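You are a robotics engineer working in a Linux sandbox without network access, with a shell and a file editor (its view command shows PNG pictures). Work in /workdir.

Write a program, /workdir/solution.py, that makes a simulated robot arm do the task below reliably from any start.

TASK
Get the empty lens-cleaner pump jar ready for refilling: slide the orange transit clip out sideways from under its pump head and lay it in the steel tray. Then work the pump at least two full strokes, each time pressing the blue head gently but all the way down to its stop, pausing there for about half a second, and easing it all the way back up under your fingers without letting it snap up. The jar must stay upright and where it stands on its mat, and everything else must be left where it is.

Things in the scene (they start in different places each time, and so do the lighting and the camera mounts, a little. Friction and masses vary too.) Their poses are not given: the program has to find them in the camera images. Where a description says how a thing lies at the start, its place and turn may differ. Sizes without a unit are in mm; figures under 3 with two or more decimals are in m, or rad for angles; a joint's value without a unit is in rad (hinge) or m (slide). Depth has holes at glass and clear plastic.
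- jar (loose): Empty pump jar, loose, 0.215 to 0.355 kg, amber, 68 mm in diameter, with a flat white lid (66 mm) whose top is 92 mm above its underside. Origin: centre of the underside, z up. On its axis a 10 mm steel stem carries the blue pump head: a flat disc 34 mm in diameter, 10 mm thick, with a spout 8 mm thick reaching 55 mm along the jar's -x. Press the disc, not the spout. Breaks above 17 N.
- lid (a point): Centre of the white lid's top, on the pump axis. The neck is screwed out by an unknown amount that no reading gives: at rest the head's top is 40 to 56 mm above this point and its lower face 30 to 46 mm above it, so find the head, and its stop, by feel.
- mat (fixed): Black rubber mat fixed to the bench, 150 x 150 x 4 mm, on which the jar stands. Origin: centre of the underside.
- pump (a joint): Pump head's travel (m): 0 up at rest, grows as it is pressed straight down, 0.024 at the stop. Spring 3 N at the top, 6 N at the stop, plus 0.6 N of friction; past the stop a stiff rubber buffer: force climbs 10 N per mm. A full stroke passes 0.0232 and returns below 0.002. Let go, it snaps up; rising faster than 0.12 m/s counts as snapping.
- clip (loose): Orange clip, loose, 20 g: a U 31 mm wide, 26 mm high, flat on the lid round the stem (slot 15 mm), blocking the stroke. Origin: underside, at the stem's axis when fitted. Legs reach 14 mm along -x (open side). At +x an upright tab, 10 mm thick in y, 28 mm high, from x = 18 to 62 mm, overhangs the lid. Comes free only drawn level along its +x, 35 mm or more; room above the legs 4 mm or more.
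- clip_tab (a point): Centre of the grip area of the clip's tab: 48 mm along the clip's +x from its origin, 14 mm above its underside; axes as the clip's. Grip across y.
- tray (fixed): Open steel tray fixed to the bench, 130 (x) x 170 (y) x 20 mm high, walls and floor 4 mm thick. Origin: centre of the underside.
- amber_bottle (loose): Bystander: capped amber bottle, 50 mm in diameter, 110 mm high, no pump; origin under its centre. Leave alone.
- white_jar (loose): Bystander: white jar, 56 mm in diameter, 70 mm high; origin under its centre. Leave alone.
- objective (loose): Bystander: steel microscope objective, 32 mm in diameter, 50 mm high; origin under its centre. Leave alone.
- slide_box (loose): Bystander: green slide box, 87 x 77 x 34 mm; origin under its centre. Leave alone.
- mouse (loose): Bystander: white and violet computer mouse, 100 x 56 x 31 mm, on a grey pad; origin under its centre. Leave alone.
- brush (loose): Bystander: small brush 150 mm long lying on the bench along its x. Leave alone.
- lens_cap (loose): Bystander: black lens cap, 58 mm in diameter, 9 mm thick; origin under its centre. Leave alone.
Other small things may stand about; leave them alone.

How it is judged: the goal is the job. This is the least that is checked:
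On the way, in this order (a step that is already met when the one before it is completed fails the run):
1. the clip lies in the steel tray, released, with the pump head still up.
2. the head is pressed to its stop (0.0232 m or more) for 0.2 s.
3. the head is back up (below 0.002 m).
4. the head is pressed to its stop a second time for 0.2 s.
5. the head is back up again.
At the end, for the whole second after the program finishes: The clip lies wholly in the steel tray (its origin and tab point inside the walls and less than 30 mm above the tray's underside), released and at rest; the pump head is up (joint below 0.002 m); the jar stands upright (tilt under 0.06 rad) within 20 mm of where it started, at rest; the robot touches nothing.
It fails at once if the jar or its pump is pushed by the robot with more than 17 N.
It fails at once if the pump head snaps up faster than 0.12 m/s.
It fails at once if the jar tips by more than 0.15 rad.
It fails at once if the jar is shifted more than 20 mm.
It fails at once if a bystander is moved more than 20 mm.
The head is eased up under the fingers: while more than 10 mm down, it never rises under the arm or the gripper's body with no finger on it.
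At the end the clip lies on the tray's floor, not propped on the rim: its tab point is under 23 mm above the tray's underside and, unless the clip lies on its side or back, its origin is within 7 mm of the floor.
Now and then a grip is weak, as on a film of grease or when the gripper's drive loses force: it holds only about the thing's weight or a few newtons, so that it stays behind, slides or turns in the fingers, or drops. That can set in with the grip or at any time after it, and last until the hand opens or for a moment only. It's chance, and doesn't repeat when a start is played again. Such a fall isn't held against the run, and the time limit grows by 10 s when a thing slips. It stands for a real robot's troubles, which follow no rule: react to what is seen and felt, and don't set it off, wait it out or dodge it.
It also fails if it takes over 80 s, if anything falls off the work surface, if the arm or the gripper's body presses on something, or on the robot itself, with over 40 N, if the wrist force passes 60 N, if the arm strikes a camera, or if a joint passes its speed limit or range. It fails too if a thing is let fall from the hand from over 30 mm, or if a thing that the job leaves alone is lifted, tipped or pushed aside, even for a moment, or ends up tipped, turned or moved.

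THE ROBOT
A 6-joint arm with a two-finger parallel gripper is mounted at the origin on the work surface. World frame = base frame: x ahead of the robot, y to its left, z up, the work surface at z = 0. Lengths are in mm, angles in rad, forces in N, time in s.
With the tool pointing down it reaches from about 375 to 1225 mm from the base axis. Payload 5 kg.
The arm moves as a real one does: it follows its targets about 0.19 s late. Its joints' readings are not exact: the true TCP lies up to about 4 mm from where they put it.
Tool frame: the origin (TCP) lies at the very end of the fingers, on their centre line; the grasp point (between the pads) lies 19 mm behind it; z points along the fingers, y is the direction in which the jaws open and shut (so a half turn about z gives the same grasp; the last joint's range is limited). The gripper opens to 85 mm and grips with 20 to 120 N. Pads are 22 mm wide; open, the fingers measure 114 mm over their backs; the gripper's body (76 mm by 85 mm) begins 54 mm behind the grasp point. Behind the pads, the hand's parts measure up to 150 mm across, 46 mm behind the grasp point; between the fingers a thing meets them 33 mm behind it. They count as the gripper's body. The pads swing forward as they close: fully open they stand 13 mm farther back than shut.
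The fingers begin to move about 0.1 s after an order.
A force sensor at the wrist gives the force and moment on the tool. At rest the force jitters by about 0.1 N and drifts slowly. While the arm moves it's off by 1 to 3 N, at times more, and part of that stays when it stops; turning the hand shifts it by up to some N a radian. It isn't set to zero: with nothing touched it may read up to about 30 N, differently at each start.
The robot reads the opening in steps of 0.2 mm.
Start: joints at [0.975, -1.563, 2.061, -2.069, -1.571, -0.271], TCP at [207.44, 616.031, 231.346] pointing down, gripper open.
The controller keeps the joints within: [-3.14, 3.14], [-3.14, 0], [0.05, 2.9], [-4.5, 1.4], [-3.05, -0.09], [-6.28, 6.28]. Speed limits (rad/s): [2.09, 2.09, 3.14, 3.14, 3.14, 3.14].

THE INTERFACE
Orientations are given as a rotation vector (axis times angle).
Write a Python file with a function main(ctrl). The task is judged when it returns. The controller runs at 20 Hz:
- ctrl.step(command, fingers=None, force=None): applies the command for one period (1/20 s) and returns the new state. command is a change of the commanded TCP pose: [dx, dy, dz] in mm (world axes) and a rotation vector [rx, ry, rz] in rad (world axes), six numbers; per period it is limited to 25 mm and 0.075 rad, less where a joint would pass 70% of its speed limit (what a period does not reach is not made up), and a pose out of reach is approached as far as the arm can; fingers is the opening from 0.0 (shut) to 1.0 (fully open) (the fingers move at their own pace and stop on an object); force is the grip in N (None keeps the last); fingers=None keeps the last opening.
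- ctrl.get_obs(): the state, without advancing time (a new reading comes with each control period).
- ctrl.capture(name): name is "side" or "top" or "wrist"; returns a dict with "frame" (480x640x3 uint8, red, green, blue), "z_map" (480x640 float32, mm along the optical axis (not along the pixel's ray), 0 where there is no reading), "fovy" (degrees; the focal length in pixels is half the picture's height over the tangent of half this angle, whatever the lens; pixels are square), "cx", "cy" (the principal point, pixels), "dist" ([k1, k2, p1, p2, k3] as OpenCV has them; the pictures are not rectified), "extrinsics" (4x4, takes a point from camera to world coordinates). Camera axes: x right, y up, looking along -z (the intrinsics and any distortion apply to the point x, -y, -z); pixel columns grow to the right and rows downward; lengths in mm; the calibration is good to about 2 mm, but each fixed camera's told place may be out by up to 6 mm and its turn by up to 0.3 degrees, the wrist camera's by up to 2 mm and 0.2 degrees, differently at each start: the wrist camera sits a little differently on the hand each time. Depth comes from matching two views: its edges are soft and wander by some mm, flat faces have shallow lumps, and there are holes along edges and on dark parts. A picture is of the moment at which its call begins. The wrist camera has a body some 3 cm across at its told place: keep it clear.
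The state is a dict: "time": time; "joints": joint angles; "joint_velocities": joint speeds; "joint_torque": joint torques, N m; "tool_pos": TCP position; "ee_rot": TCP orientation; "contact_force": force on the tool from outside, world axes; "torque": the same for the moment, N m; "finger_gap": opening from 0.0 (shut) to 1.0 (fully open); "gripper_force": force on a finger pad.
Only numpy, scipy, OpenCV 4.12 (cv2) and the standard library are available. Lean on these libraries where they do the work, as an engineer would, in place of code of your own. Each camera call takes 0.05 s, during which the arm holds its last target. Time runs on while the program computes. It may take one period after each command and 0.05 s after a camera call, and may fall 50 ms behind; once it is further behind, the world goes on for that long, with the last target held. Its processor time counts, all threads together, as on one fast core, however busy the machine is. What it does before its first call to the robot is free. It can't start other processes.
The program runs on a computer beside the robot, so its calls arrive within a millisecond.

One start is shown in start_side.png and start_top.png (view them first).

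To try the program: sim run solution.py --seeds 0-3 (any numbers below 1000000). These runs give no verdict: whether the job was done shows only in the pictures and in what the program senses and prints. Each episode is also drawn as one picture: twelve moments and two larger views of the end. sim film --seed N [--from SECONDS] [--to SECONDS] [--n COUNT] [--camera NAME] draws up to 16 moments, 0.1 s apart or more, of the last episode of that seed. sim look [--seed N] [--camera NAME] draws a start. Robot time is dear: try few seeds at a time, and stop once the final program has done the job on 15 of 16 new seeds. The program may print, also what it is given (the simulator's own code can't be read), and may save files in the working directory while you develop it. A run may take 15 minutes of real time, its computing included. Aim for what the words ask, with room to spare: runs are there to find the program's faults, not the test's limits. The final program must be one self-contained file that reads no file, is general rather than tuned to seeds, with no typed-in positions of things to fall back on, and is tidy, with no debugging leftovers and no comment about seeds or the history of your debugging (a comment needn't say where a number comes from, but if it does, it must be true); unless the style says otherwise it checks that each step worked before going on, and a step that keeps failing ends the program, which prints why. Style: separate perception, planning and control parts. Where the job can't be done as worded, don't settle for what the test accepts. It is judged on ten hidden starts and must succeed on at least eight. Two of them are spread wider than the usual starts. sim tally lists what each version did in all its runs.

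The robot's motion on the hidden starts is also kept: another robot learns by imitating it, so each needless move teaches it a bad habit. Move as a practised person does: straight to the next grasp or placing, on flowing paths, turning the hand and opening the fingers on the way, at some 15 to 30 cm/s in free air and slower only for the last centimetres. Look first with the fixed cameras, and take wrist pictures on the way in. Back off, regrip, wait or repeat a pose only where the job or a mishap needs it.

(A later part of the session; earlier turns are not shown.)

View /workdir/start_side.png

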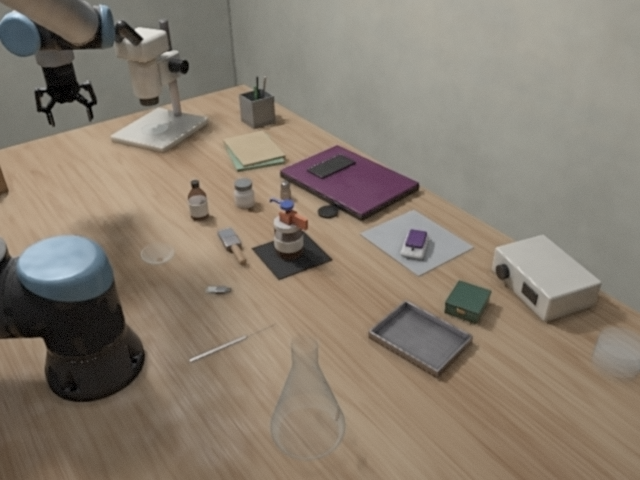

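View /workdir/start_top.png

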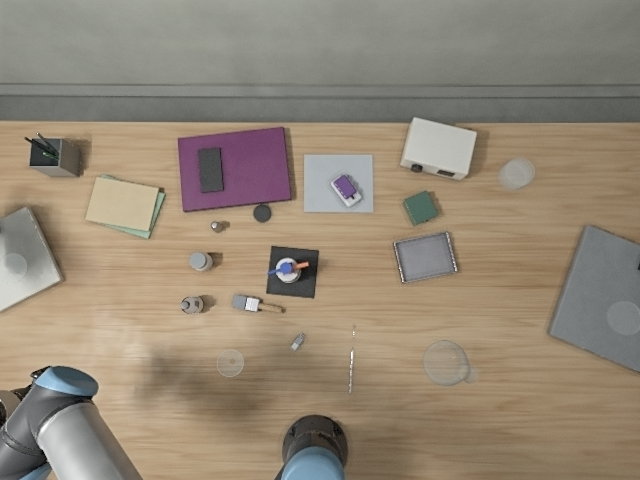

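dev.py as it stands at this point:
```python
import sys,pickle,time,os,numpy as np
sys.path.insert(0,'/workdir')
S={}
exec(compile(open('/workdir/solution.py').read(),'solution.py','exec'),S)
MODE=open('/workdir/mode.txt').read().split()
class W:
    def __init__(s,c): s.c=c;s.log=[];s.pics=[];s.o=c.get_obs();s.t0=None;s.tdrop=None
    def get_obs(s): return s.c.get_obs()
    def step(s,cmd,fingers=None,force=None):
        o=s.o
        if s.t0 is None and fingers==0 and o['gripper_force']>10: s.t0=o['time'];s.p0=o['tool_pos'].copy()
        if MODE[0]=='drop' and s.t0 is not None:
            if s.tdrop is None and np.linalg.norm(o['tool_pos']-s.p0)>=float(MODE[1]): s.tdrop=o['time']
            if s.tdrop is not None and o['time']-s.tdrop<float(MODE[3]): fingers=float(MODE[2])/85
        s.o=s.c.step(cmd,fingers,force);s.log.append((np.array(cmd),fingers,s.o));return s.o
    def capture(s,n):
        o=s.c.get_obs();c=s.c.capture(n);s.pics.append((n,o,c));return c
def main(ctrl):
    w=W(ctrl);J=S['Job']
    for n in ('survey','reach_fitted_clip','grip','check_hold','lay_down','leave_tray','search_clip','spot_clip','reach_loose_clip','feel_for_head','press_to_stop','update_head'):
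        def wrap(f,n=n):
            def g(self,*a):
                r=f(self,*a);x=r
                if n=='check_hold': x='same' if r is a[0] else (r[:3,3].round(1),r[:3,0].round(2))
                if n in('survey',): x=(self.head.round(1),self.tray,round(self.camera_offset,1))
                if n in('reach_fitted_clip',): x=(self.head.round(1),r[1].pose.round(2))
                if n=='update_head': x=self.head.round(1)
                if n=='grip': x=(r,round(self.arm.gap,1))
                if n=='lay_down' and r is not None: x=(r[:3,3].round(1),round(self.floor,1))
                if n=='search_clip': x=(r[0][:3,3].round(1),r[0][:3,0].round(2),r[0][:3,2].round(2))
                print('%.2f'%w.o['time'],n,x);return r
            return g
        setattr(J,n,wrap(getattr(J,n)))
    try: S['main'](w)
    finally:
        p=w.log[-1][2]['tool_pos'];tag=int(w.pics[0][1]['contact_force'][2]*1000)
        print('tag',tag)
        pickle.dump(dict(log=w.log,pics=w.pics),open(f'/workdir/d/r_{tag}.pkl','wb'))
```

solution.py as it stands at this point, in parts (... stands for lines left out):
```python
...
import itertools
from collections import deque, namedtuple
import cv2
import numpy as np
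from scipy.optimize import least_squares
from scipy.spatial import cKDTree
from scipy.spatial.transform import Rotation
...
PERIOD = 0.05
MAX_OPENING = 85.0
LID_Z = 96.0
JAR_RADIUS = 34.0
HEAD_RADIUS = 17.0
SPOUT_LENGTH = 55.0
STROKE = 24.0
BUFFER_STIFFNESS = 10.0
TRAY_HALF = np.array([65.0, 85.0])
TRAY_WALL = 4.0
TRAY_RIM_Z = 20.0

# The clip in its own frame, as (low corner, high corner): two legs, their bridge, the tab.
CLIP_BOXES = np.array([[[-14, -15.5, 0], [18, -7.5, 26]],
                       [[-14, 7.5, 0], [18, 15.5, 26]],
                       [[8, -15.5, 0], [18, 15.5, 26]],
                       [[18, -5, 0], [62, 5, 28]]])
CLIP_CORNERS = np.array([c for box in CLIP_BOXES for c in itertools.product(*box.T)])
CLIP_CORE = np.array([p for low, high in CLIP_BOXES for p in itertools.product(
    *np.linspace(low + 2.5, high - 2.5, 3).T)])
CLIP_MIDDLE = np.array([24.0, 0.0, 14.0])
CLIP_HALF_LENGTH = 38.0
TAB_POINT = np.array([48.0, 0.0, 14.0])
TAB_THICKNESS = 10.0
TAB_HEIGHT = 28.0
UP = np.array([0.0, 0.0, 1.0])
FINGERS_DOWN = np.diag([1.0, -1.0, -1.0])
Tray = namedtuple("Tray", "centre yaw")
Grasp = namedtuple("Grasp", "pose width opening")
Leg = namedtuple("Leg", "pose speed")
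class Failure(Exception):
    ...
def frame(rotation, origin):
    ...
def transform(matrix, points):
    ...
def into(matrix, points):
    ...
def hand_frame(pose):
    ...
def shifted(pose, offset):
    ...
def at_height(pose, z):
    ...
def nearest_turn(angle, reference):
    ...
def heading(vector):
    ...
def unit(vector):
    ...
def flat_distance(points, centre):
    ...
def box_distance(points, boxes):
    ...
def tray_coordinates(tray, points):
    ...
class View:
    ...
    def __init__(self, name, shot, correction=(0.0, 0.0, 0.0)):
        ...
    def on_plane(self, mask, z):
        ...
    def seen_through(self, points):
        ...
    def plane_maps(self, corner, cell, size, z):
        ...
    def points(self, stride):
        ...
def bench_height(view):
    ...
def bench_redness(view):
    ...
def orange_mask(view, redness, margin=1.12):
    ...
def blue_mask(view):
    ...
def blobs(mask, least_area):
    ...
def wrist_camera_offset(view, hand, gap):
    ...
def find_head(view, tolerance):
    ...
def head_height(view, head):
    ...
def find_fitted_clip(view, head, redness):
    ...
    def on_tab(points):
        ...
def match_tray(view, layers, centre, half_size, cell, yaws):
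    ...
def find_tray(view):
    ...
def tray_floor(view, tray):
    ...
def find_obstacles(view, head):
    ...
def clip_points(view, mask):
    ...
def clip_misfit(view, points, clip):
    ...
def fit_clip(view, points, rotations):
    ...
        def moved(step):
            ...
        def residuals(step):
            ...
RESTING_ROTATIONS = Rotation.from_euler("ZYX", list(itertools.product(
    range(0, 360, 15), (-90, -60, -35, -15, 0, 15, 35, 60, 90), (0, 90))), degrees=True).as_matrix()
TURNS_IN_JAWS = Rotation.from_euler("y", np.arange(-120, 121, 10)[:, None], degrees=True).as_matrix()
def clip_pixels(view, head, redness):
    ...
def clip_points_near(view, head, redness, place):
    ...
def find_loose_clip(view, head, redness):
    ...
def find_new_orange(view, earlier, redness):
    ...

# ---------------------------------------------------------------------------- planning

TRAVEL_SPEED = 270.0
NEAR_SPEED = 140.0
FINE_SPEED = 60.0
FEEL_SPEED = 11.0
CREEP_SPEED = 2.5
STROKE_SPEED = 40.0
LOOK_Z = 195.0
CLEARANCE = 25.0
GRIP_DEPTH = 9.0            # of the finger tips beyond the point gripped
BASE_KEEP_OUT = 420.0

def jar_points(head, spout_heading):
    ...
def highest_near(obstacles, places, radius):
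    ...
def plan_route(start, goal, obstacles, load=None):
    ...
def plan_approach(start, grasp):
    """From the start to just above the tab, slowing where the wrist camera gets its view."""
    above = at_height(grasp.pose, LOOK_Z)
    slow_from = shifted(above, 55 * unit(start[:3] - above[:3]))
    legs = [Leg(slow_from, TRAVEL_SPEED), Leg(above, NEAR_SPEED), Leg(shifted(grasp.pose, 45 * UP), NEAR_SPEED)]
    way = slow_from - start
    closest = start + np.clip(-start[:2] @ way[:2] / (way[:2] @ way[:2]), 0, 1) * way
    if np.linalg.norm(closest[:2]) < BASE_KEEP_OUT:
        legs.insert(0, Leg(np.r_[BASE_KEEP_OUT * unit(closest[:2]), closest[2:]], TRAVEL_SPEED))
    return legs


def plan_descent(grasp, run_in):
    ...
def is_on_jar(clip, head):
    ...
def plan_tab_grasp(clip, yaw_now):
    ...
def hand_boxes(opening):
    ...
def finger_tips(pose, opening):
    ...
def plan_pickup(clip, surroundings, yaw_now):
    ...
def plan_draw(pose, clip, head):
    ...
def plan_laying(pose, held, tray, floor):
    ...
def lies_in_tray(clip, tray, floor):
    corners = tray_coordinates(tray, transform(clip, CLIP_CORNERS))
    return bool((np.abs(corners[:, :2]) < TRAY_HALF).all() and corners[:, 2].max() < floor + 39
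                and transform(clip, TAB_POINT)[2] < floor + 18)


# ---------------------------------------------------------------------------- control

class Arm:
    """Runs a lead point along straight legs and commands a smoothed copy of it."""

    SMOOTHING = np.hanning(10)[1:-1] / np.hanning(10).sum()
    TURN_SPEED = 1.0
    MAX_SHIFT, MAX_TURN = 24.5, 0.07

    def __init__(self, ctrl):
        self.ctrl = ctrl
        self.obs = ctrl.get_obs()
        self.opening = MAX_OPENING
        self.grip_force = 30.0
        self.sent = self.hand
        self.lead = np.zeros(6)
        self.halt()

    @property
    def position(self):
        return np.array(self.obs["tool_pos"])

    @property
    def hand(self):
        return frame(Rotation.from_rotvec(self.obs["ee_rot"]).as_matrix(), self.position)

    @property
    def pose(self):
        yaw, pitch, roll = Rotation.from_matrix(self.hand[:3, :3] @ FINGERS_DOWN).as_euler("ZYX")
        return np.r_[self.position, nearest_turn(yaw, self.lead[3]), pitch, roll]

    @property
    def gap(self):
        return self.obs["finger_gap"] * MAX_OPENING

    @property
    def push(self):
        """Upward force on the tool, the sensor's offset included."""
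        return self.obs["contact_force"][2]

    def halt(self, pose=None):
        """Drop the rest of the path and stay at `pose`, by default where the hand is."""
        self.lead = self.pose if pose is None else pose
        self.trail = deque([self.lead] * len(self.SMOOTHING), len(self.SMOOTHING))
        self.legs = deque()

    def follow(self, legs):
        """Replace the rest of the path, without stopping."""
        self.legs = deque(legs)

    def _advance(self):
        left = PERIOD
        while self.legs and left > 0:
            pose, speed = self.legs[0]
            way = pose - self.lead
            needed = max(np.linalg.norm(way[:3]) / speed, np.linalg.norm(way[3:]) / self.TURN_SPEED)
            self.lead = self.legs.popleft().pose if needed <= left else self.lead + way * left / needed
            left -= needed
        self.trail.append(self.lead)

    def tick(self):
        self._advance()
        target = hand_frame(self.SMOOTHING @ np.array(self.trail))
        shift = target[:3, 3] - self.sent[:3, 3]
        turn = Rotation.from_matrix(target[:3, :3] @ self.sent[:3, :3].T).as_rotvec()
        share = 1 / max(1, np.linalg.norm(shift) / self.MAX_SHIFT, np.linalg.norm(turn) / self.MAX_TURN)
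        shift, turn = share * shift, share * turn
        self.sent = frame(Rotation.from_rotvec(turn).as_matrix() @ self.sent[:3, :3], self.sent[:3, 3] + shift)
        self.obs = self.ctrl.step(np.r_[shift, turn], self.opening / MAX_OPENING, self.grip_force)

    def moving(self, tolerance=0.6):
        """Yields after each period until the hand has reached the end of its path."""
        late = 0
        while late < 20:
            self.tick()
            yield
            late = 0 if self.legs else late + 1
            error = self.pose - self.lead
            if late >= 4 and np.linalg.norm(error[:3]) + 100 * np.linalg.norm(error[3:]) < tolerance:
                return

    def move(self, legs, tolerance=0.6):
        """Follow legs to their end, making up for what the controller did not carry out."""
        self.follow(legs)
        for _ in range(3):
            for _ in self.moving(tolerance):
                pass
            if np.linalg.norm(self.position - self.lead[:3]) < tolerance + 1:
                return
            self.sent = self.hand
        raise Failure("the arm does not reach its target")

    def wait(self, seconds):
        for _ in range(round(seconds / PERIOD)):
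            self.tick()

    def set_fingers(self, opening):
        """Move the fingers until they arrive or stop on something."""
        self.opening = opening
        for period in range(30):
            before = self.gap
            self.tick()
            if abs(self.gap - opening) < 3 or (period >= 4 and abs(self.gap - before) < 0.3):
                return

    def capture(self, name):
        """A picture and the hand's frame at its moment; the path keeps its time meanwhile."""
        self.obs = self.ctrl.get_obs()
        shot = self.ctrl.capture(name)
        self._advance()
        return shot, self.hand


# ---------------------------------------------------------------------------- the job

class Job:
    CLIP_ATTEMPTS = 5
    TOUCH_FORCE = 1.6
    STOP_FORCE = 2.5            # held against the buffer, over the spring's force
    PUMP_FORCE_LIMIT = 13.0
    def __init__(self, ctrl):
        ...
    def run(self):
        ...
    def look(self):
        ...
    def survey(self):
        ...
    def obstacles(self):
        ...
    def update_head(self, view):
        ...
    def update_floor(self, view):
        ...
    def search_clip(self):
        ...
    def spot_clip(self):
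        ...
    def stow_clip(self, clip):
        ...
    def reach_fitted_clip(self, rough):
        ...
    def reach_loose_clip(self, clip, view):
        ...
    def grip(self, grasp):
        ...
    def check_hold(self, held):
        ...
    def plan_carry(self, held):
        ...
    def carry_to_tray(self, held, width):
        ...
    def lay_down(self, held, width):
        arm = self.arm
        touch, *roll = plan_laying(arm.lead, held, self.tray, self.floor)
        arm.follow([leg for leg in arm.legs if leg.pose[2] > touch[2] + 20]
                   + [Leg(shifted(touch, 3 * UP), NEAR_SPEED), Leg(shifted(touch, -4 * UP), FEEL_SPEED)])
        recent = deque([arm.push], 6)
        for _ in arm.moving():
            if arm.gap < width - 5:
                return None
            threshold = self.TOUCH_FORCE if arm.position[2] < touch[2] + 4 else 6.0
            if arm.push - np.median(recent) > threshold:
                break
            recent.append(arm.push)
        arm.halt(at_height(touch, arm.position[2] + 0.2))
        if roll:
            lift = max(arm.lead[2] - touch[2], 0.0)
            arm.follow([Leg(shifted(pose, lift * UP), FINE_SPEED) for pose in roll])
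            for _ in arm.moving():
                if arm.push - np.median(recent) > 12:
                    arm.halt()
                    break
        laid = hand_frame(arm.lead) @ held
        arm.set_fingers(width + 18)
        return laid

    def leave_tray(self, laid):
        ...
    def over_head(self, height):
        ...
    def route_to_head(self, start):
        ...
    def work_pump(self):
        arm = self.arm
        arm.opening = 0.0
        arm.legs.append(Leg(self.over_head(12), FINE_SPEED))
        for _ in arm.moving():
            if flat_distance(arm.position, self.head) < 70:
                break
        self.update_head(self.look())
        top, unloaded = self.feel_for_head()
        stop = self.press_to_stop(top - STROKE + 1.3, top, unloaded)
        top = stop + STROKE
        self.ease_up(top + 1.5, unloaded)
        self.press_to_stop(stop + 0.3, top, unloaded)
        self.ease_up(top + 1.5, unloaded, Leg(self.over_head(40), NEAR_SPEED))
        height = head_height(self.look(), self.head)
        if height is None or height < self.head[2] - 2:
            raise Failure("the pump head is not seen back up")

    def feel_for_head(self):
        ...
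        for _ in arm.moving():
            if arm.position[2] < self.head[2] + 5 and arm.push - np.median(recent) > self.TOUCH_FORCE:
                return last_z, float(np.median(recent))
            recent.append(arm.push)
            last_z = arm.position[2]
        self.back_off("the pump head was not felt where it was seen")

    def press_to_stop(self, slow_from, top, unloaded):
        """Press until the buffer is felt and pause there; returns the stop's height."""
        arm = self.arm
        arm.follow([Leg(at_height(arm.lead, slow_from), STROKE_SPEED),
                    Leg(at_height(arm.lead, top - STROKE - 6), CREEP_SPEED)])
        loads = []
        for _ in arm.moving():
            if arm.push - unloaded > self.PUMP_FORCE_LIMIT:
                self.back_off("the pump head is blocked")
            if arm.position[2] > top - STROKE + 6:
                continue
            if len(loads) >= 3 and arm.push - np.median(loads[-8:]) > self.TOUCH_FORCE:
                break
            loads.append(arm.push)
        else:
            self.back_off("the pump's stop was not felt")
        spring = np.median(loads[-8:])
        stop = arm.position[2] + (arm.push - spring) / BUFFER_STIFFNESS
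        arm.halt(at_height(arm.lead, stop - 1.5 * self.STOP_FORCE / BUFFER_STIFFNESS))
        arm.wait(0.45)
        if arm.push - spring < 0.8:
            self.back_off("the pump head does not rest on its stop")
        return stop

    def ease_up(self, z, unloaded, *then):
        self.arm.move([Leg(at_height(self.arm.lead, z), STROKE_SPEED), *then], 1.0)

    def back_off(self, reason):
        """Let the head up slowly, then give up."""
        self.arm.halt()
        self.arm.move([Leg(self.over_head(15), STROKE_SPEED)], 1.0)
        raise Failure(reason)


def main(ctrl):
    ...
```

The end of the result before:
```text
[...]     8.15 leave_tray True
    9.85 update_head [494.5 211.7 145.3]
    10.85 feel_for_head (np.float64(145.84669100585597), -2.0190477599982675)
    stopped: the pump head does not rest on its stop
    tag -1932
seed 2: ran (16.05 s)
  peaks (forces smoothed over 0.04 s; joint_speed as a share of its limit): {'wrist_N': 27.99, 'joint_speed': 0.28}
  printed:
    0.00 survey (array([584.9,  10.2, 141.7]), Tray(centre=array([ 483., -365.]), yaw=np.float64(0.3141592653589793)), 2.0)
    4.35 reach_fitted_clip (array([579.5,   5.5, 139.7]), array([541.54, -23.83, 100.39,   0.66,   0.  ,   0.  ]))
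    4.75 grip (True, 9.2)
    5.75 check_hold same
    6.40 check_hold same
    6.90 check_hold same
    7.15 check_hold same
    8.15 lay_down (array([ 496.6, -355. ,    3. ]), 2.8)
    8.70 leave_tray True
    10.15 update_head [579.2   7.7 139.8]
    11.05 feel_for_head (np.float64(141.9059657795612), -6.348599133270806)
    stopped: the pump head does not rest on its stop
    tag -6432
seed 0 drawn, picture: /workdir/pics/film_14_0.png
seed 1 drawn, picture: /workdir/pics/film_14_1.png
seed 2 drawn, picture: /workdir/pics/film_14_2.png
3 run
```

```bash
cd /workdir; cat > lg.py <<'E'
import pickle,sys,numpy as np
np.set_printoptions(precision=2,suppress=True,linewidth=200)
d=pickle.load(open(f'd/r_{sys.argv[1]}.pkl','rb'));c=np.array(d['pics'][0][1]['tool_pos']);f0=d['pics'][0][1]['contact_force']
R=[tuple(map(float,a.split(':'))) for a in sys.argv[2:]]
for cmd,f,o in d['log']:
    c=c+cmd[:3]
    if any(a<=o['time']<=b for a,b in R): print('%.2f'%o['time'],'cmd z %.2f'%c[2],o['tool_pos'],o['contact_force']-f0,'%.1f %.1f'%(o['finger_gap']*85,o['gripper_force']))
E
python3 lg.py -6432 4.2:5.2 7.4:8.2 10.7:14; python3 lg.py -1932 6.9:7.7 11.3:13.5
```

View /workdir/pics/film_14_2.png

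```text
4.20 cmd z 100.39 [541.47 -23.77 102.85] [-0.53 -0.35  0.01] 42.0 0.0
4.25 cmd z 100.39 [541.49 -23.78 101.89] [-0.26 -0.3   0.01] 42.0 0.0
4.30 cmd z 100.39 [541.5  -23.79 101.3 ] [-0.12 -0.35  0.01] 42.0 0.0
4.35 cmd z 100.39 [541.51 -23.81 100.94] [-0.36 -0.39 -0.03] 42.0 0.0
4.40 cmd z 100.39 [541.53 -23.82 100.73] [-0.3  -0.41  0.06] 42.0 0.0
4.45 cmd z 100.39 [541.55 -23.84 100.61] [-0.15 -0.28  0.23] 42.0 0.0
4.50 cmd z 100.39 [541.54 -23.81 100.51] [-0.2  -0.21  0.24] 36.1 0.0
4.55 cmd z 100.39 [541.57 -23.83 100.49] [-0.08 -0.34  0.11] 28.7 0.0
4.60 cmd z 100.39 [541.55 -23.82 100.43] [-0.13 -0.36  0.22] 21.3 0.0
4.65 cmd z 100.39 [541.55 -23.8  100.41] [-0.08 -0.4   0.19] 13.8 0.0
4.70 cmd z 100.39 [541.58 -23.85 100.45] [-0.51 -0.18  2.36] 9.2 34.7
4.75 cmd z 100.39 [541.62 -23.83 100.48] [-0.64 -0.26  1.67] 9.2 34.6
4.80 cmd z 100.39 [541.61 -23.85 100.46] [-0.57 -0.27  1.69] 9.2 34.6
4.85 cmd z 100.39 [541.61 -23.84 100.47] [-0.28 -0.08  1.45] 9.2 34.6
4.90 cmd z 100.41 [541.58 -23.88 100.49] [ 0.15 -0.02  1.06] 9.2 34.5
4.95 cmd z 100.44 [541.42 -24.01 100.48] [ 0.21 -0.02  0.75] 9.2 34.5
5.00 cmd z 100.48 [541.02 -24.3  100.5 ] [ 0.07 -0.12  0.14] 9.2 34.5
5.05 cmd z 100.54 [540.31 -24.84 100.49] [-0.07  0.03  0.3 ] 9.2 34.5
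5.10 cmd z 100.60 [539.24 -25.68 100.52] [ 0.57 -0.48 -0.38] 9.2 34.5
5.15 cmd z 100.66 [537.79 -26.76 100.52] [-0.35 -0.61 -0.27] 9.2 34.4
5.20 cmd z 100.72 [536.05 -28.11 100.56] [ 0.08 -0.3  -0.85] 9.2 34.4
7.40 cmd z 13.51 [ 458.97 -382.72   26.38] [-0.5  -0.62 -0.86] 9.2 34.4
7.45 cmd z 11.91 [ 458.82 -383.32   22.29] [-0.12 -1.03 -0.39] 9.2 34.4
7.50 cmd z 10.57 [ 458.75 -383.74   19.01] [ 0.03 -0.48 -0.67] 9.2 34.4
7.55 cmd z 9.56 [ 458.71 -383.94   16.3 ] [ 0.07 -0.6  -0.2 ] 9.2 34.4
7.60 cmd z 8.88 [ 458.68 -384.09   14.12] [-0.04 -0.68  0.08] 9.2 34.4
7.65 cmd z 8.33 [ 458.66 -384.18   12.4 ] [-0.4  -0.7  -0.17] 9.2 34.4
7.70 cmd z 7.78 [ 458.66 -384.23   11.05] [-0.32 -0.29 -0.48] 9.2 34.4
7.75 cmd z 7.23 [ 458.68 -384.27   10.  ] [-0.31 -0.46 -0.6 ] 9.2 34.4
7.80 cmd z 6.68 [ 458.68 -384.28    9.15] [-0.55 -0.41  0.02] 9.2 34.4
7.85 cmd z 6.13 [ 458.68 -384.31    8.4 ] [-0.66 -0.77 -0.21] 9.2 34.4
7.90 cmd z 5.58 [ 458.78 -384.46    7.93] [-8.02  7.6  29.2 ] 9.2 38.8
7.95 cmd z 8.13 [ 459.16 -385.      7.88] [-4.88  6.43 30.1 ] 9.2 38.7
8.00 cmd z 8.13 [ 459.22 -385.11    7.8 ] [-3.01  1.97 20.37] 9.2 37.6
8.05 cmd z 8.13 [ 458.95 -384.67    7.61] [-0.38 -0.1   0.14] 15.2 0.0
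8.10 cmd z 8.13 [ 458.72 -384.42    7.58] [-0.2  -0.32  0.49] 22.5 0.0
8.15 cmd z 8.13 [ 458.74 -384.37    7.76] [-0.2  -0.46  0.29] 27.6 0.0
8.20 cmd z 8.32 [ 458.72 -384.34    7.91] [-0.26 -0.41  0.24] 28.0 0.0
10.70 cmd z 143.01 [579.1    6.21 149.43] [ 0.1   0.67 -0.18] 0.0 0.0
10.75 cmd z 142.44 [579.13   6.78 147.3 ] [ 0.01 -0.04 -0.3 ] 0.0 0.0
10.80 cmd z 141.89 [579.14   7.14 145.67] [-0.47 -0.55  0.08] 0.0 0.0
10.85 cmd z 141.34 [579.17   7.36 144.42] [-0.45 -0.71  0.11] 0.0 0.0
10.90 cmd z 140.79 [579.2    7.47 143.44] [-0.36 -0.56  0.44] 0.0 0.0
10.95 cmd z 140.24 [579.21   7.56 142.62] [-0.21 -0.67  0.15] 0.0 0.0
11.00 cmd z 139.69 [579.22   7.61 141.91] [-0.26 -0.54  0.04] 0.0 0.0
11.05 cmd z 139.14 [579.23   7.65 141.27] [-0.84 -0.28  3.4 ] 0.0 1.7
11.10 cmd z 138.55 [579.38   7.58 140.83] [-1.7  -0.28  3.73] 0.0 1.8
11.15 cmd z 137.83 [579.38   7.62 140.26] [-1.59 -0.18  3.67] 0.0 1.8
11.20 cmd z 136.87 [579.4    7.63 139.68] [-1.47 -0.2   4.12] 0.0 1.8
11.25 cmd z 135.59 [579.4    7.63 139.02] [-1.84 -0.36  3.91] 0.0 1.9
11.30 cmd z 134.00 [579.41   7.62 138.24] [-1.83 -0.26  4.34] 0.0 1.9
11.35 cmd z 132.18 [579.43   7.63 137.28] [-2.05 -0.5   4.07] 0.0 2.0
11.40 cmd z 130.21 [579.46   7.61 136.1 ] [-1.81 -0.63  4.82] 0.0 2.1
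11.45 cmd z 128.21 [579.45   7.6  134.67] [-1.74 -0.24  5.02] 0.0 2.2
11.50 cmd z 126.21 [579.48   7.61 133.08] [-2.11 -0.22  4.65] 0.0 2.3
11.55 cmd z 124.26 [579.46   7.61 131.3 ] [-1.86 -0.35  5.31] 0.0 2.4
11.60 cmd z 122.48 [579.48   7.6  129.49] [-2.15 -0.3   5.11] 0.0 2.6
11.65 cmd z 121.01 [579.48   7.61 127.63] [-2.08 -0.4   5.23] 0.0 2.7
11.70 cmd z 119.95 [579.47   7.6  125.81] [-2.13  0.06  5.56] 0.0 2.8
11.75 cmd z 119.29 [579.44   7.62 124.14] [-1.88  0.02  5.96] 0.0 2.9
11.80 cmd z 118.94 [579.46   7.6  122.73] [-2.46 -0.26  6.2 ] 0.0 2.9
11.85 cmd z 118.77 [579.45   7.61 121.58] [-1.92 -0.65  6.26] 0.0 3.0
11.90 cmd z 118.64 [579.45   7.61 120.7 ] [-2.32 -0.31  6.33] 0.0 3.0
11.95 cmd z 118.52 [579.45   7.61 120.09] [-2.18 -0.27  6.68] 0.0 3.0
12.00 cmd z 118.39 [579.46   7.62 119.64] [-2.28 -0.31  6.46] 0.0 3.1
12.05 cmd z 118.27 [579.45   7.6  119.31] [-2.22 -0.29  6.3 ] 0.0 3.1
12.10 cmd z 118.14 [579.49   7.6  119.11] [-2.25 -0.19  6.22] 0.0 3.1
12.15 cmd z 118.02 [579.49   7.6  118.91] [-2.23 -0.08  6.25] 0.0 3.1
12.20 cmd z 117.89 [579.48   7.6  118.72] [-2.27 -0.3   6.4 ] 0.0 3.1
12.25 cmd z 117.77 [579.47   7.62 118.59] [-2.17 -0.26  6.28] 0.0 3.1
12.30 cmd z 117.64 [579.48   7.61 118.44] [-2.34 -0.23  6.45] 0.0 3.1
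12.35 cmd z 117.52 [579.51   7.62 118.33] [-2.26 -0.26  6.43] 0.0 3.1
12.40 cmd z 117.39 [579.48   7.59 118.16] [-2.36 -0.15  6.51] 0.0 3.1
12.45 cmd z 117.27 [579.47   7.6  118.04] [-2.29 -0.28  6.41] 0.0 3.1
12.50 cmd z 117.14 [579.49   7.62 117.95] [-2.34 -0.46  6.37] 0.0 3.1
12.55 cmd z 117.02 [579.5    7.6  117.81] [-2.33 -0.42  6.35] 0.0 3.2
12.60 cmd z 116.89 [579.49   7.59 117.67] [-2.5  -0.38  6.35] 0.0 3.2
12.65 cmd z 116.77 [579.48   7.59 117.53] [-2.42 -0.33  6.54] 0.0 3.2
12.70 cmd z 116.64 [579.49   7.59 117.41] [-2.38 -0.45  6.68] 0.0 3.2
12.75 cmd z 116.52 [579.47   7.61 117.29] [-2.27 -0.23  6.57] 0.0 3.2
12.80 cmd z 116.39 [579.49   7.58 117.18] [-2.48 -0.09  6.98] 0.0 3.4
12.85 cmd z 116.27 [579.52   7.59 117.06] [-2.8  -0.02  7.92] 0.0 3.8
12.90 cmd z 116.14 [579.55   7.57 116.99] [-3.06 -0.04  8.6 ] 0.0 4.2
12.95 cmd z 116.82 [579.58   7.6  116.91] [-3.09 -0.23  9.33] 0.0 4.6
13.00 cmd z 116.82 [579.59   7.57 116.89] [-3.14 -0.14  9.24] 0.0 4.6
13.05 cmd z 116.82 [579.59   7.56 116.98] [-2.95  0.01  8.62] 0.0 4.2
13.10 cmd z 116.82 [579.59   7.56 117.07] [-2.82 -0.07  8.02] 0.0 3.9
13.15 cmd z 116.82 [579.56   7.59 117.09] [-2.66 -0.19  7.55] 0.0 3.7
13.20 cmd z 116.82 [579.55   7.6  117.14] [-2.65 -0.19  7.24] 0.0 3.6
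13.25 cmd z 116.82 [579.54   7.59 117.16] [-2.73 -0.13  7.22] 0.0 3.5
13.30 cmd z 116.82 [579.52   7.58 117.15] [-2.73 -0.18  7.13] 0.0 3.5
13.35 cmd z 116.82 [579.51   7.58 117.18] [-2.66 -0.28  6.88] 0.0 3.4
13.40 cmd z 117.23 [579.52   7.6  117.18] [-2.6  -0.29  7.06] 0.0 3.4
13.45 cmd z 117.47 [579.55   7.58 117.24] [-2.7  -0.27  6.59] 0.0 3.2
13.50 cmd z 118.03 [579.55   7.57 117.29] [-2.29 -0.28  5.2 ] 0.0 2.6
13.55 cmd z 119.03 [579.57   7.57 117.47] [-2.43 -0.18  5.02] 0.0 2.5
13.60 cmd z 120.47 [579.56   7.59 117.81] [-2.55 -0.48  4.89] 0.0 2.5
13.65 cmd z 122.23 [579.58   7.58 118.42] [-2.13 -0.3   5.  ] 0.0 2.4
13.70 cmd z 124.18 [579.57   7.57 119.29] [-2.21 -0.43  4.44] 0.0 2.4
13.75 cmd z 126.18 [579.59   7.55 120.52] [-2.05 -0.39  3.97] 0.0 2.3
13.80 cmd z 128.18 [579.6    7.56 122.  ] [-2.13 -0.45  4.16] 0.0 2.2
13.85 cmd z 130.18 [579.58   7.56 123.64] [-1.83 -0.6   3.57] 0.0 2.0
13.90 cmd z 132.18 [579.57   7.58 125.43] [-1.75 -0.06  4.14] 0.0 1.9
13.95 cmd z 134.18 [579.55   7.58 127.29] [-1.94 -0.05  3.63] 0.0 1.8
14.00 cmd z 136.18 [579.56   7.56 129.24] [-2.14 -0.51  3.27] 0.0 1.7
6.90 cmd z 13.01 [ 574.76 -247.99   25.49] [ 0.93  1.11 -0.99] 9.2 34.1
6.95 cmd z 11.61 [ 574.73 -248.5    21.55] [-0.07  1.54 -0.34] 9.2 34.1
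7.00 cmd z 10.60 [ 574.71 -248.82   18.29] [ 0.71  1.21 -0.55] 9.2 34.1
7.05 cmd z 9.92 [ 574.69 -249.01   15.75] [ 1.3   1.43 -0.7 ] 9.2 34.1
7.10 cmd z 9.37 [ 574.7  -249.13   13.8 ] [ 0.63  1.62 -0.24] 9.2 34.1
7.15 cmd z 8.82 [ 574.71 -249.17   12.3 ] [ 0.66  2.04 -0.17] 9.2 34.1
7.20 cmd z 8.27 [ 574.72 -249.21   11.15] [ 0.52  1.59 -0.48] 9.2 34.1
7.25 cmd z 7.72 [ 574.71 -249.27   10.24] [ 0.82  1.29 -0.28] 9.2 34.1
7.30 cmd z 7.17 [ 574.75 -249.3     9.48] [ 0.76  1.03 -0.31] 9.2 34.1
7.35 cmd z 6.62 [ 575.04 -249.47    9.11] [-4.12  5.9  24.17] 9.2 37.6
7.40 cmd z 9.31 [ 575.47 -249.82    9.02] [-3.09  2.43 20.07] 9.2 36.8
7.45 cmd z 9.31 [ 575.53 -249.91    8.89] [-0.8   2.99 18.21] 9.2 37.0
7.50 cmd z 9.31 [ 575.12 -249.58    8.69] [0.66 1.42 0.28] 15.2 0.0
7.55 cmd z 9.31 [ 574.87 -249.37    8.72] [0.62 1.35 0.1 ] 22.5 0.0
7.60 cmd z 9.31 [ 574.81 -249.33    8.89] [0.82 1.46 0.13] 27.6 0.0
7.65 cmd z 9.49 [ 574.8  -249.35    9.06] [0.84 1.31 0.15] 28.0 0.0
7.70 cmd z 10.32 [ 574.79 -249.35    9.16] [0.89 1.29 0.11] 28.0 0.0
11.30 cmd z 130.32 [494.78 211.71 137.18] [-0.82  1.55  5.  ] 0.0 2.3
11.35 cmd z 128.36 [494.78 211.7  135.43] [-0.36  1.84  5.18] 0.0 2.5
11.40 cmd z 126.57 [494.77 211.71 133.59] [-0.27  1.1   4.74] 0.0 2.6
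11.45 cmd z 125.07 [494.78 211.7  131.72] [-0.62  0.85  5.29] 0.0 2.7
11.50 cmd z 123.98 [494.79 211.69 129.91] [-0.83  0.99  5.45] 0.0 2.8
11.55 cmd z 123.28 [494.76 211.69 128.22] [-0.88  0.86  6.19] 0.0 2.9
11.60 cmd z 122.91 [494.76 211.7  126.76] [-1.27  1.29  5.82] 0.0 3.0
11.65 cmd z 122.72 [494.77 211.71 125.62] [-0.99  0.83  6.03] 0.0 3.0
11.70 cmd z 122.59 [494.75 211.7  124.71] [-1.09  1.07  5.72] 0.0 3.0
11.75 cmd z 122.47 [494.75 211.69 124.06] [-0.85  1.    6.16] 0.0 3.1
11.80 cmd z 122.34 [494.78 211.68 123.63] [-0.89  1.26  6.18] 0.0 3.1
11.85 cmd z 122.22 [494.78 211.69 123.29] [-1.15  1.04  6.5 ] 0.0 3.1
11.90 cmd z 122.09 [494.78 211.71 123.05] [-1.04  1.22  6.51] 0.0 3.1
11.95 cmd z 121.97 [494.81 211.69 122.87] [-0.94  0.96  6.44] 0.0 3.1
12.00 cmd z 121.84 [494.81 211.69 122.68] [-0.79  0.83  6.21] 0.0 3.1
12.05 cmd z 121.72 [494.8  211.69 122.53] [-0.89  0.99  6.34] 0.0 3.1
12.10 cmd z 121.59 [494.79 211.69 122.38] [-0.85  1.17  6.18] 0.0 3.1
12.15 cmd z 121.47 [494.82 211.68 122.26] [-1.02  1.07  6.28] 0.0 3.1
12.20 cmd z 121.34 [494.81 211.71 122.13] [-1.    1.16  6.45] 0.0 3.2
12.25 cmd z 121.22 [494.81 211.7  122.02] [-1.01  1.17  6.48] 0.0 3.2
12.30 cmd z 121.09 [494.79 211.69 121.86] [-0.98  1.12  6.6 ] 0.0 3.2
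12.35 cmd z 120.97 [494.79 211.69 121.74] [-0.89  0.98  6.5 ] 0.0 3.2
12.40 cmd z 120.84 [494.8  211.69 121.61] [-1.08  0.91  6.89] 0.0 3.3
12.45 cmd z 120.72 [494.82 211.7  121.51] [-1.26  0.99  7.81] 0.0 3.8
12.50 cmd z 120.59 [494.86 211.71 121.43] [-1.56  1.05  8.57] 0.0 4.1
12.55 cmd z 121.27 [494.9  211.72 121.35] [-1.6   1.04  9.34] 0.0 4.5
12.60 cmd z 121.27 [494.93 211.71 121.36] [-1.74  1.03  9.35] 0.0 4.5
12.65 cmd z 121.27 [494.92 211.71 121.43] [-1.53  1.1   8.73] 0.0 4.2
12.70 cmd z 121.27 [494.9  211.71 121.49] [-1.47  1.08  8.18] 0.0 3.8
12.75 cmd z 121.27 [494.88 211.7  121.54] [-1.44  0.99  7.63] 0.0 3.6
12.80 cmd z 121.27 [494.86 211.69 121.55] [-1.24  1.1   7.32] 0.0 3.5
12.85 cmd z 121.27 [494.83 211.7  121.58] [-1.18  1.17  7.2 ] 0.0 3.4
12.90 cmd z 121.27 [494.84 211.7  121.6 ] [-1.14  1.17  7.1 ] 0.0 3.4
12.95 cmd z 121.27 [494.86 211.7  121.62] [-1.24  1.16  7.15] 0.0 3.4
13.00 cmd z 121.67 [494.81 211.7  121.58] [-1.2   1.03  7.  ] 0.0 3.4
13.05 cmd z 121.91 [494.86 211.7  121.65] [-1.21  1.16  6.51] 0.0 3.1
13.10 cmd z 122.48 [494.85 211.72 121.71] [-0.99  1.25  5.33] 0.0 2.6
13.15 cmd z 123.48 [494.9  211.7  121.89] [-1.02  1.33  5.35] 0.0 2.5
13.20 cmd z 124.91 [494.9  211.71 122.26] [-1.06  1.17  5.3 ] 0.0 2.5
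13.25 cmd z 126.67 [494.95 211.7  122.87] [-0.6   1.54  4.98] 0.0 2.4
13.30 cmd z 128.62 [494.93 211.7  123.76] [-0.56  1.64  4.75] 0.0 2.4
13.35 cmd z 130.62 [494.91 211.69 124.96] [-0.45  1.15  4.21] 0.0 2.3
13.40 cmd z 132.62 [494.92 211.7  126.41] [-0.7   1.06  4.06] 0.0 2.2
13.45 cmd z 134.62 [494.92 211.71 128.08] [-0.89  0.71  4.1 ] 0.0 2.0
13.50 cmd z 136.62 [494.91 211.7  129.88] [-0.85  1.39  3.77] 0.0 1.9
```

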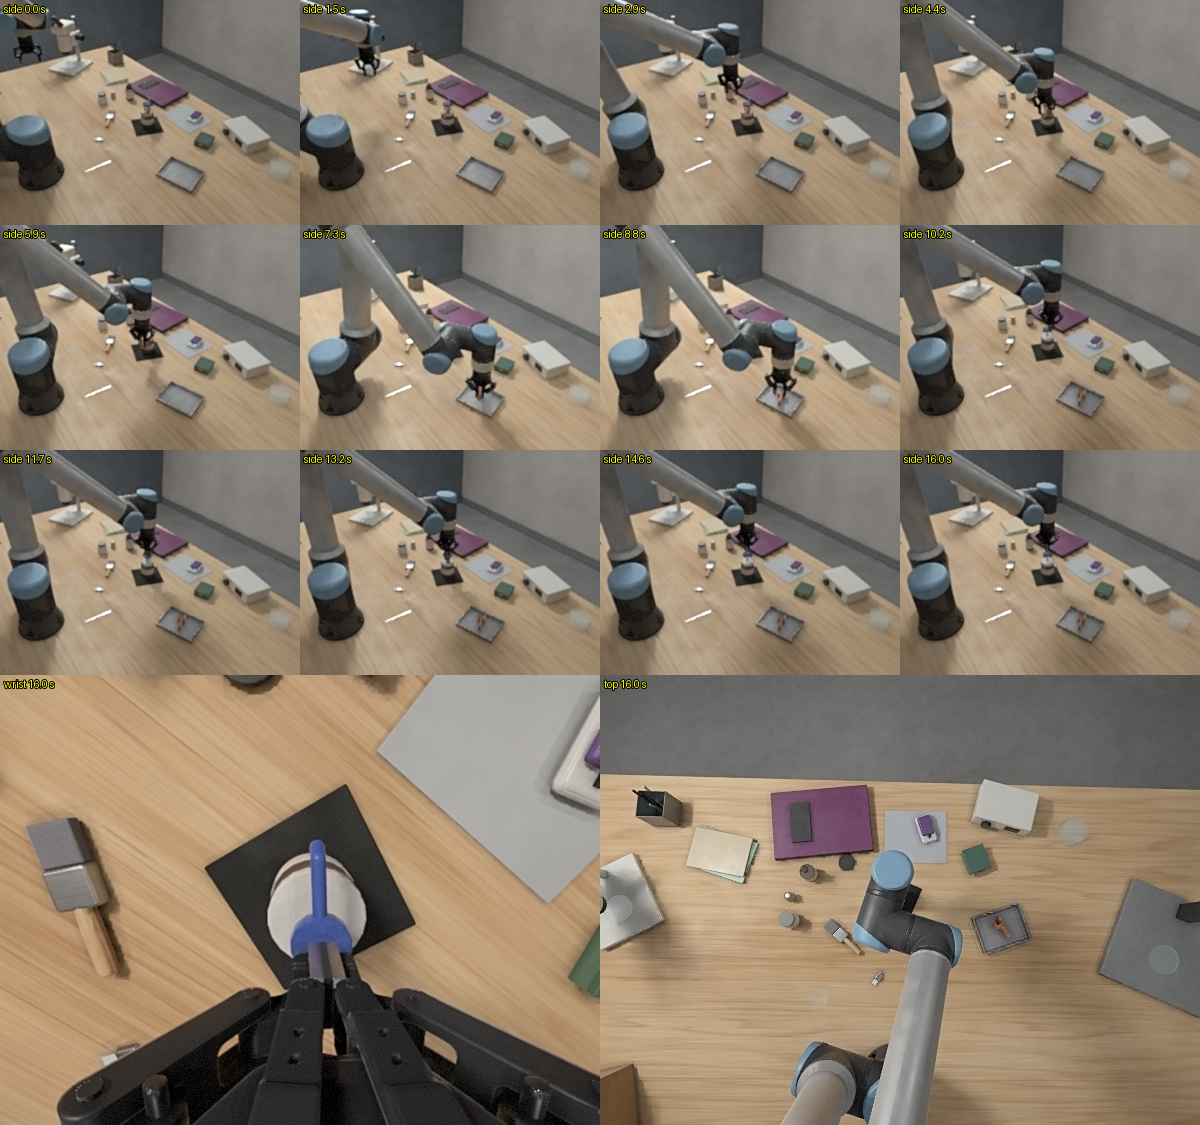

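```bash
cd /workdir; python3 - <<'E'
s=open('solution.py').read()
def rep(a,b):
    global s
    assert s.count(a)==1,a
    s=s.replace(a,b)
rep("Leg(shifted(grasp.pose, 45 * UP), NEAR_SPEED)]\n    way","Leg(at_height(above, LOOK_Z - 30), NEAR_SPEED)]\n    way")
rep("[Leg(shifted(touch, 3 * UP), NEAR_SPEED), Leg(shifted(touch, -4 * UP), FEEL_SPEED)])",
    "[Leg(shifted(touch, 12 * UP), NEAR_SPEED), Leg(shifted(touch, 1.3 * UP), FINE_SPEED),\n                      Leg(shifted(touch, -3 * UP), CREEP_SPEED)])")
rep('''            threshold = self.TOUCH_FORCE if arm.position[2] < touch[2] + 4 else 6.0
            if arm.push - np.median(recent) > threshold:''','''            if arm.push - np.median(recent) > (3.0 if arm.position[2] < touch[2] + 3 else 6.0):''')
rep("arm.position[2] + 0.2))","arm.position[2] + 0.4))")
rep("CREEP_SPEED = 2.5","CREEP_SPEED = 3.0")
a=s.index("        top, unloaded = self.feel_for_head()");b=s.index("        height = head_height(self.look()")
s=s[:a]+'''        top, unloaded = self.feel_for_head()
        bottom, spring = self.feel_for_stop(top, unloaded)
        self.pause_on_stop(spring)
        arm.move([Leg(at_height(arm.lead, bottom + STROKE + 3), STROKE_SPEED)], 1.0)
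        self.press(bottom, unloaded)
        self.pause_on_stop(spring)
        arm.move([Leg(at_height(arm.lead, bottom + STROKE + 6), STROKE_SPEED),
                  Leg(self.over_head(40), NEAR_SPEED)], 1.0)
'''+s[b:]
a=s.index("    def press_to_stop");b=s.index("    def back_off")
s=s[:a]+'''    def feel_for_stop(self, top, unloaded):
        """Press until the buffer is felt; returns the command that holds there and the spring's force."""
        arm = self.arm
        arm.follow([Leg(at_height(arm.lead, top - STROKE + 0.9), STROKE_SPEED),
                    Leg(at_height(arm.lead, top - STROKE - 7), CREEP_SPEED)])
        recent = deque([], 8)
        for _ in arm.moving():
            self.guard_pump(unloaded)
            if arm.position[2] > top - STROKE + 6:
                continue
            if len(recent) >= 3 and arm.push - np.median(recent) > self.TOUCH_FORCE:
                # The arm lags and yields under load: give back part of the command's lead, not all.
                bottom = max(arm.sent[2, 3] + 0.1 * CREEP_SPEED, arm.position[2] - 0.7)
                arm.halt(at_height(arm.lead, bottom))
                return bottom, float(np.median(recent))
            recent.append(arm.push)
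        self.back_off("the pump's stop was not felt")

    def press(self, bottom, unloaded):
        """Press down to the stop felt before."""
        arm = self.arm
        arm.follow([Leg(at_height(arm.lead, bottom + 1.5), STROKE_SPEED),
                    Leg(at_height(arm.lead, bottom), FEEL_SPEED)])
        for _ in arm.moving(0.9):
            self.guard_pump(unloaded)

    def pause_on_stop(self, spring):
        """Stay for half a second in which the buffer is felt, going a shade deeper if it is not."""
        arm = self.arm
        for _ in range(4):
            arm.wait(0.15)
            if arm.push - spring > 1.0:
                arm.wait(0.25)
                return
            arm.halt(shifted(arm.lead, -0.2 * UP))
        self.back_off("the pump head does not rest on its stop")

    def guard_pump(self, unloaded):
        if self.arm.push - unloaded > self.PUMP_FORCE_LIMIT:
            self.back_off("the pump head is blocked")

'''+s[b:]
rep("    STOP_FORCE = 2.5            # held against the buffer, over the spring's force\n","")
rep("BUFFER_STIFFNESS = 10.0\n","")
open('solution.py','w').write(s)
E
sed -i "s/'press_to_stop'/'feel_for_stop','press','pause_on_stop'/" dev.py
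sim run dev.py --seeds 3-4; echo drop 62 25 0.3 > mode.txt;  sim run dev.py --seeds 5-6; echo drop 10 25 0.6 > mode.txt;  sim run dev.py --seeds 7
```

```text
seed 3: ran (19.3 s)
  peaks (forces smoothed over 0.04 s; joint_speed as a share of its limit): {'wrist_N': 9.82, 'joint_speed': 0.29}
  printed:
    0.00 survey (array([585.1, -67.8, 146. ]), Tray(centre=array([ 515., -256.]), yaw=np.float64(-0.15707963267948966)), 1.7)
    4.75 reach_fitted_clip (array([583.5, -68.1, 148.6]), array([ 564.99, -112.41,  101.94,    1.18,    0.  ,    0.  ]))
    5.15 grip (True, 9.2)
    6.15 check_hold same
    6.75 check_hold same
    7.60 lay_down (array([ 522.6, -234.1,    9.2]), 4.5)
    8.15 leave_tray False
    the clip is not where it should be: looking for it
    9.70 update_head [583.5 -68.1 148.6]
    9.70 search_clip (array([ 522.2, -234.1,    4.4]), array([-0.39, -0.92,  0.  ]), array([ 0.02, -0.01,  1.  ]))
    10.70 update_head [583.4 -67.5 148.7]
    11.75 feel_for_head (np.float64(148.83818193418767), 0.009315677247809573)
    13.15 feel_for_stop (np.float64(123.75814759459082), 6.378860989680372)
    13.55 pause_on_stop None
    15.95 press None
    16.35 pause_on_stop None
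    done: the clip is in the tray and the pump has made two full strokes
    tag 227
seed 4: ran (18.3 s)
  peaks (forces smoothed over 0.04 s; joint_speed as a share of its limit): {'wrist_N': 18.4, 'joint_speed': 0.26}
  printed:
    0.00 survey (array([532.5, 184.6, 148.5]), Tray(centre=array([ 528., -171.]), yaw=np.float64(0.3141592653589793)), 1.7)
    3.95 reach_fitted_clip (array([533.4, 175.5, 148.5]), array([515.19, 131.12,  99.86,   1.18,   0.  ,   0.  ]))
    4.35 grip (True, 9.4)
    5.35 check_hold same
    6.00 check_hold same
    6.50 check_hold same
    6.60 check_hold same
    7.90 lay_down (array([ 537.9, -157.9,    2.8]), 2.3)
    8.45 leave_tray True
    9.80 update_head [532.9 176.  148.7]
    10.65 feel_for_head (np.float64(151.49143079322735), -1.8366619082154627)
    12.20 feel_for_stop (np.float64(125.9333618469263), 4.910829371409424)
    12.60 pause_on_stop None
    15.00 press None
    15.40 pause_on_stop None
    done: the clip is in the tray and the pump has made two full strokes
    tag -1590
seed 3 drawn, picture: /workdir/pics/film_16_3.png
seed 4 drawn, picture: /workdir/pics/film_16_4.png
2 run
seed 5: ran (23.4 s)
  peaks (forces smoothed over 0.04 s; joint_speed as a share of its limit): {'wrist_N': 15.95, 'joint_speed': 0.27}
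  printed:
    0.00 survey (array([565.3, 112.8, 137.9]), Tray(centre=array([ 533., -165.]), yaw=np.float64(-0.10471975511965978)), 2.1)
    4.10 reach_fitted_clip (array([564.7, 109.9, 136.6]), array([534.08,  72.96, 101.01,   0.88,   0.  ,   0.  ]))
    4.50 grip (True, 9.2)
    5.50 check_hold same
    6.60 check_hold (array([ 34.5,  -9.9, 108.3]), array([-0.  , -0.02, -1.  ]))
    the clip has moved in the fingers
    the clip is not where it should be: looking for it
    8.30 update_head [564.7 109.9 136.6]
    8.30 search_clip (array([540.3, -15.2,   0. ]), array([-0.33, -0.95,  0.  ]), array([ 0.03, -0.01,  1.  ]))
    10.60 reach_loose_clip Grasp(pose=array([526.37780656, -56.91239499,   5.16135035,   1.23894844,
             0.        ,   0.        ]), width=np.float64(10.0), opening=np.float64(34.0))
    10.95 grip (np.True_, 9.2)
    11.65 check_hold same
    12.00 check_hold same
    13.25 lay_down (array([ 539.8, -145.1,    4.4]), 3.4)
    13.80 leave_tray True
    14.85 update_head [564.  110.5 136.6]
    15.80 feel_for_head (np.float64(138.1029011208826), -1.420543309061157)
    17.30 feel_for_stop (np.float64(112.71610566327821), 5.598585770499057)
    17.70 pause_on_stop None
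    20.10 press None
    20.50 pause_on_stop None
    done: the clip is in the tray and the pump has made two full strokes
    tag -1031
seed 6: ran (23.85 s)
  peaks (forces smoothed over 0.04 s; joint_speed as a share of its limit): {'wrist_N': 10.47, 'joint_speed': 0.28}
  printed:
    0.00 survey (array([509.6, 120.8, 148.3]), Tray(centre=array([ 456., -197.]), yaw=np.float64(-0.3141592653589793)), 2.3)
    4.05 reach_fitted_clip (array([511.8, 117.3, 148.5]), array([500.01,  70.79, 102.68,   1.32,   0.  ,   0.  ]))
    4.45 grip (True, 9.2)
    5.45 check_hold same
    6.55 check_hold (array([ 36.4,  -2. , 110.7]), array([ 0.  , -0.06, -1.  ]))
    the clip has moved in the fingers
    the clip is not where it should be: looking for it
    8.25 update_head [511.8 117.3 148.5]
    8.25 search_clip (array([488.7, -25.4,   1.2]), array([-0.33, -0.94,  0.01]), array([0.01, 0.  , 1.  ]))
    10.55 reach_loose_clip Grasp(pose=array([474.11316475, -66.76683009,   6.59881545,   1.23019908,
             0.        ,   0.        ]), width=np.float64(10.0), opening=np.float64(34.0))
    10.90 grip (np.True_, 9.2)
    11.60 check_hold same
    12.05 check_hold same
    13.40 lay_down (array([ 466. , -177.8,    5.6]), 5.0)
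    13.95 leave_tray True
    15.20 update_head [511.5 117.8 148.6]
    16.30 feel_for_head (np.float64(148.07462577898718), 0.9712682833319666)
    17.75 feel_for_stop (np.float64(122.84556124774095), 7.037950372674802)
    18.15 pause_on_stop None
    20.50 press None
    20.90 pause_on_stop None
    done: the clip is in the tray and the pump has made two full strokes
    tag 661
seed 5 drawn, picture: /workdir/pics/film_18_5.png
seed 6 drawn, picture: /workdir/pics/film_18_6.png
2 run
seed 7: ran (29.15 s)
  peaks (forces smoothed over 0.04 s; joint_speed as a share of its limit): {'wrist_N': 9.85, 'joint_speed': 0.3}
  printed:
    0.00 survey (array([526.4, 165.8, 149.4]), Tray(centre=array([ 499., -310.]), yaw=np.float64(0.3665191429188092)), 1.0)
    3.95 reach_fitted_clip (array([527.6, 163. , 149.4]), array([526.64, 115.04, 101.89,   1.55,   0.  ,   0.  ]))
    4.35 grip (True, 9.2)
    5.80 check_hold (array([48. , -0.1,  5.1]), array([-1.,  0.,  0.]))
    the clip has moved in the fingers
    the clip is not where it should be: looking for it
    7.40 update_head [526.9 163.9 149.4]
    8.25 update_head [526.9 163.9 149.4]
    8.25 search_clip (array([507.1,  26.9,   1.8]), array([0.28, 0.96, 0.06]), array([-0.  , -0.06,  1.  ]))
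    13.05 reach_loose_clip Grasp(pose=array([519.246815  ,  68.21213958,   9.39789759,   4.4323774 ,
             0.        ,   0.        ]), width=np.float64(10.0), opening=np.float64(34.0))
    13.40 grip (np.True_, 9.2)
    14.10 check_hold same
    14.65 check_hold same
    15.15 check_hold same
    15.40 check_hold same
    16.60 lay_down (array([ 493.3, -335.8,    5.9]), 4.0)
    17.15 leave_tray False
    the clip is not where it should be: looking for it
    18.65 update_head [526.9 163.9 149.4]
    18.65 search_clip (array([ 493.2, -334.7,    5.2]), array([0.29, 0.96, 0.03]), array([-0.  , -0.03,  1.  ]))
    20.50 update_head [526.9 163.9 149.4]
    21.50 feel_for_head (np.float64(150.17481419046223), 0.40888991103902517)
    23.00 feel_for_stop (np.float64(124.7906580608656), 6.9412526797381915)
    23.40 pause_on_stop None
    25.80 press None
    26.20 pause_on_stop None
    done: the clip is in the tray and the pump has made two full strokes
    tag 460
seed 7 drawn, picture: /workdir/pics/film_19_7.png
1 run
```

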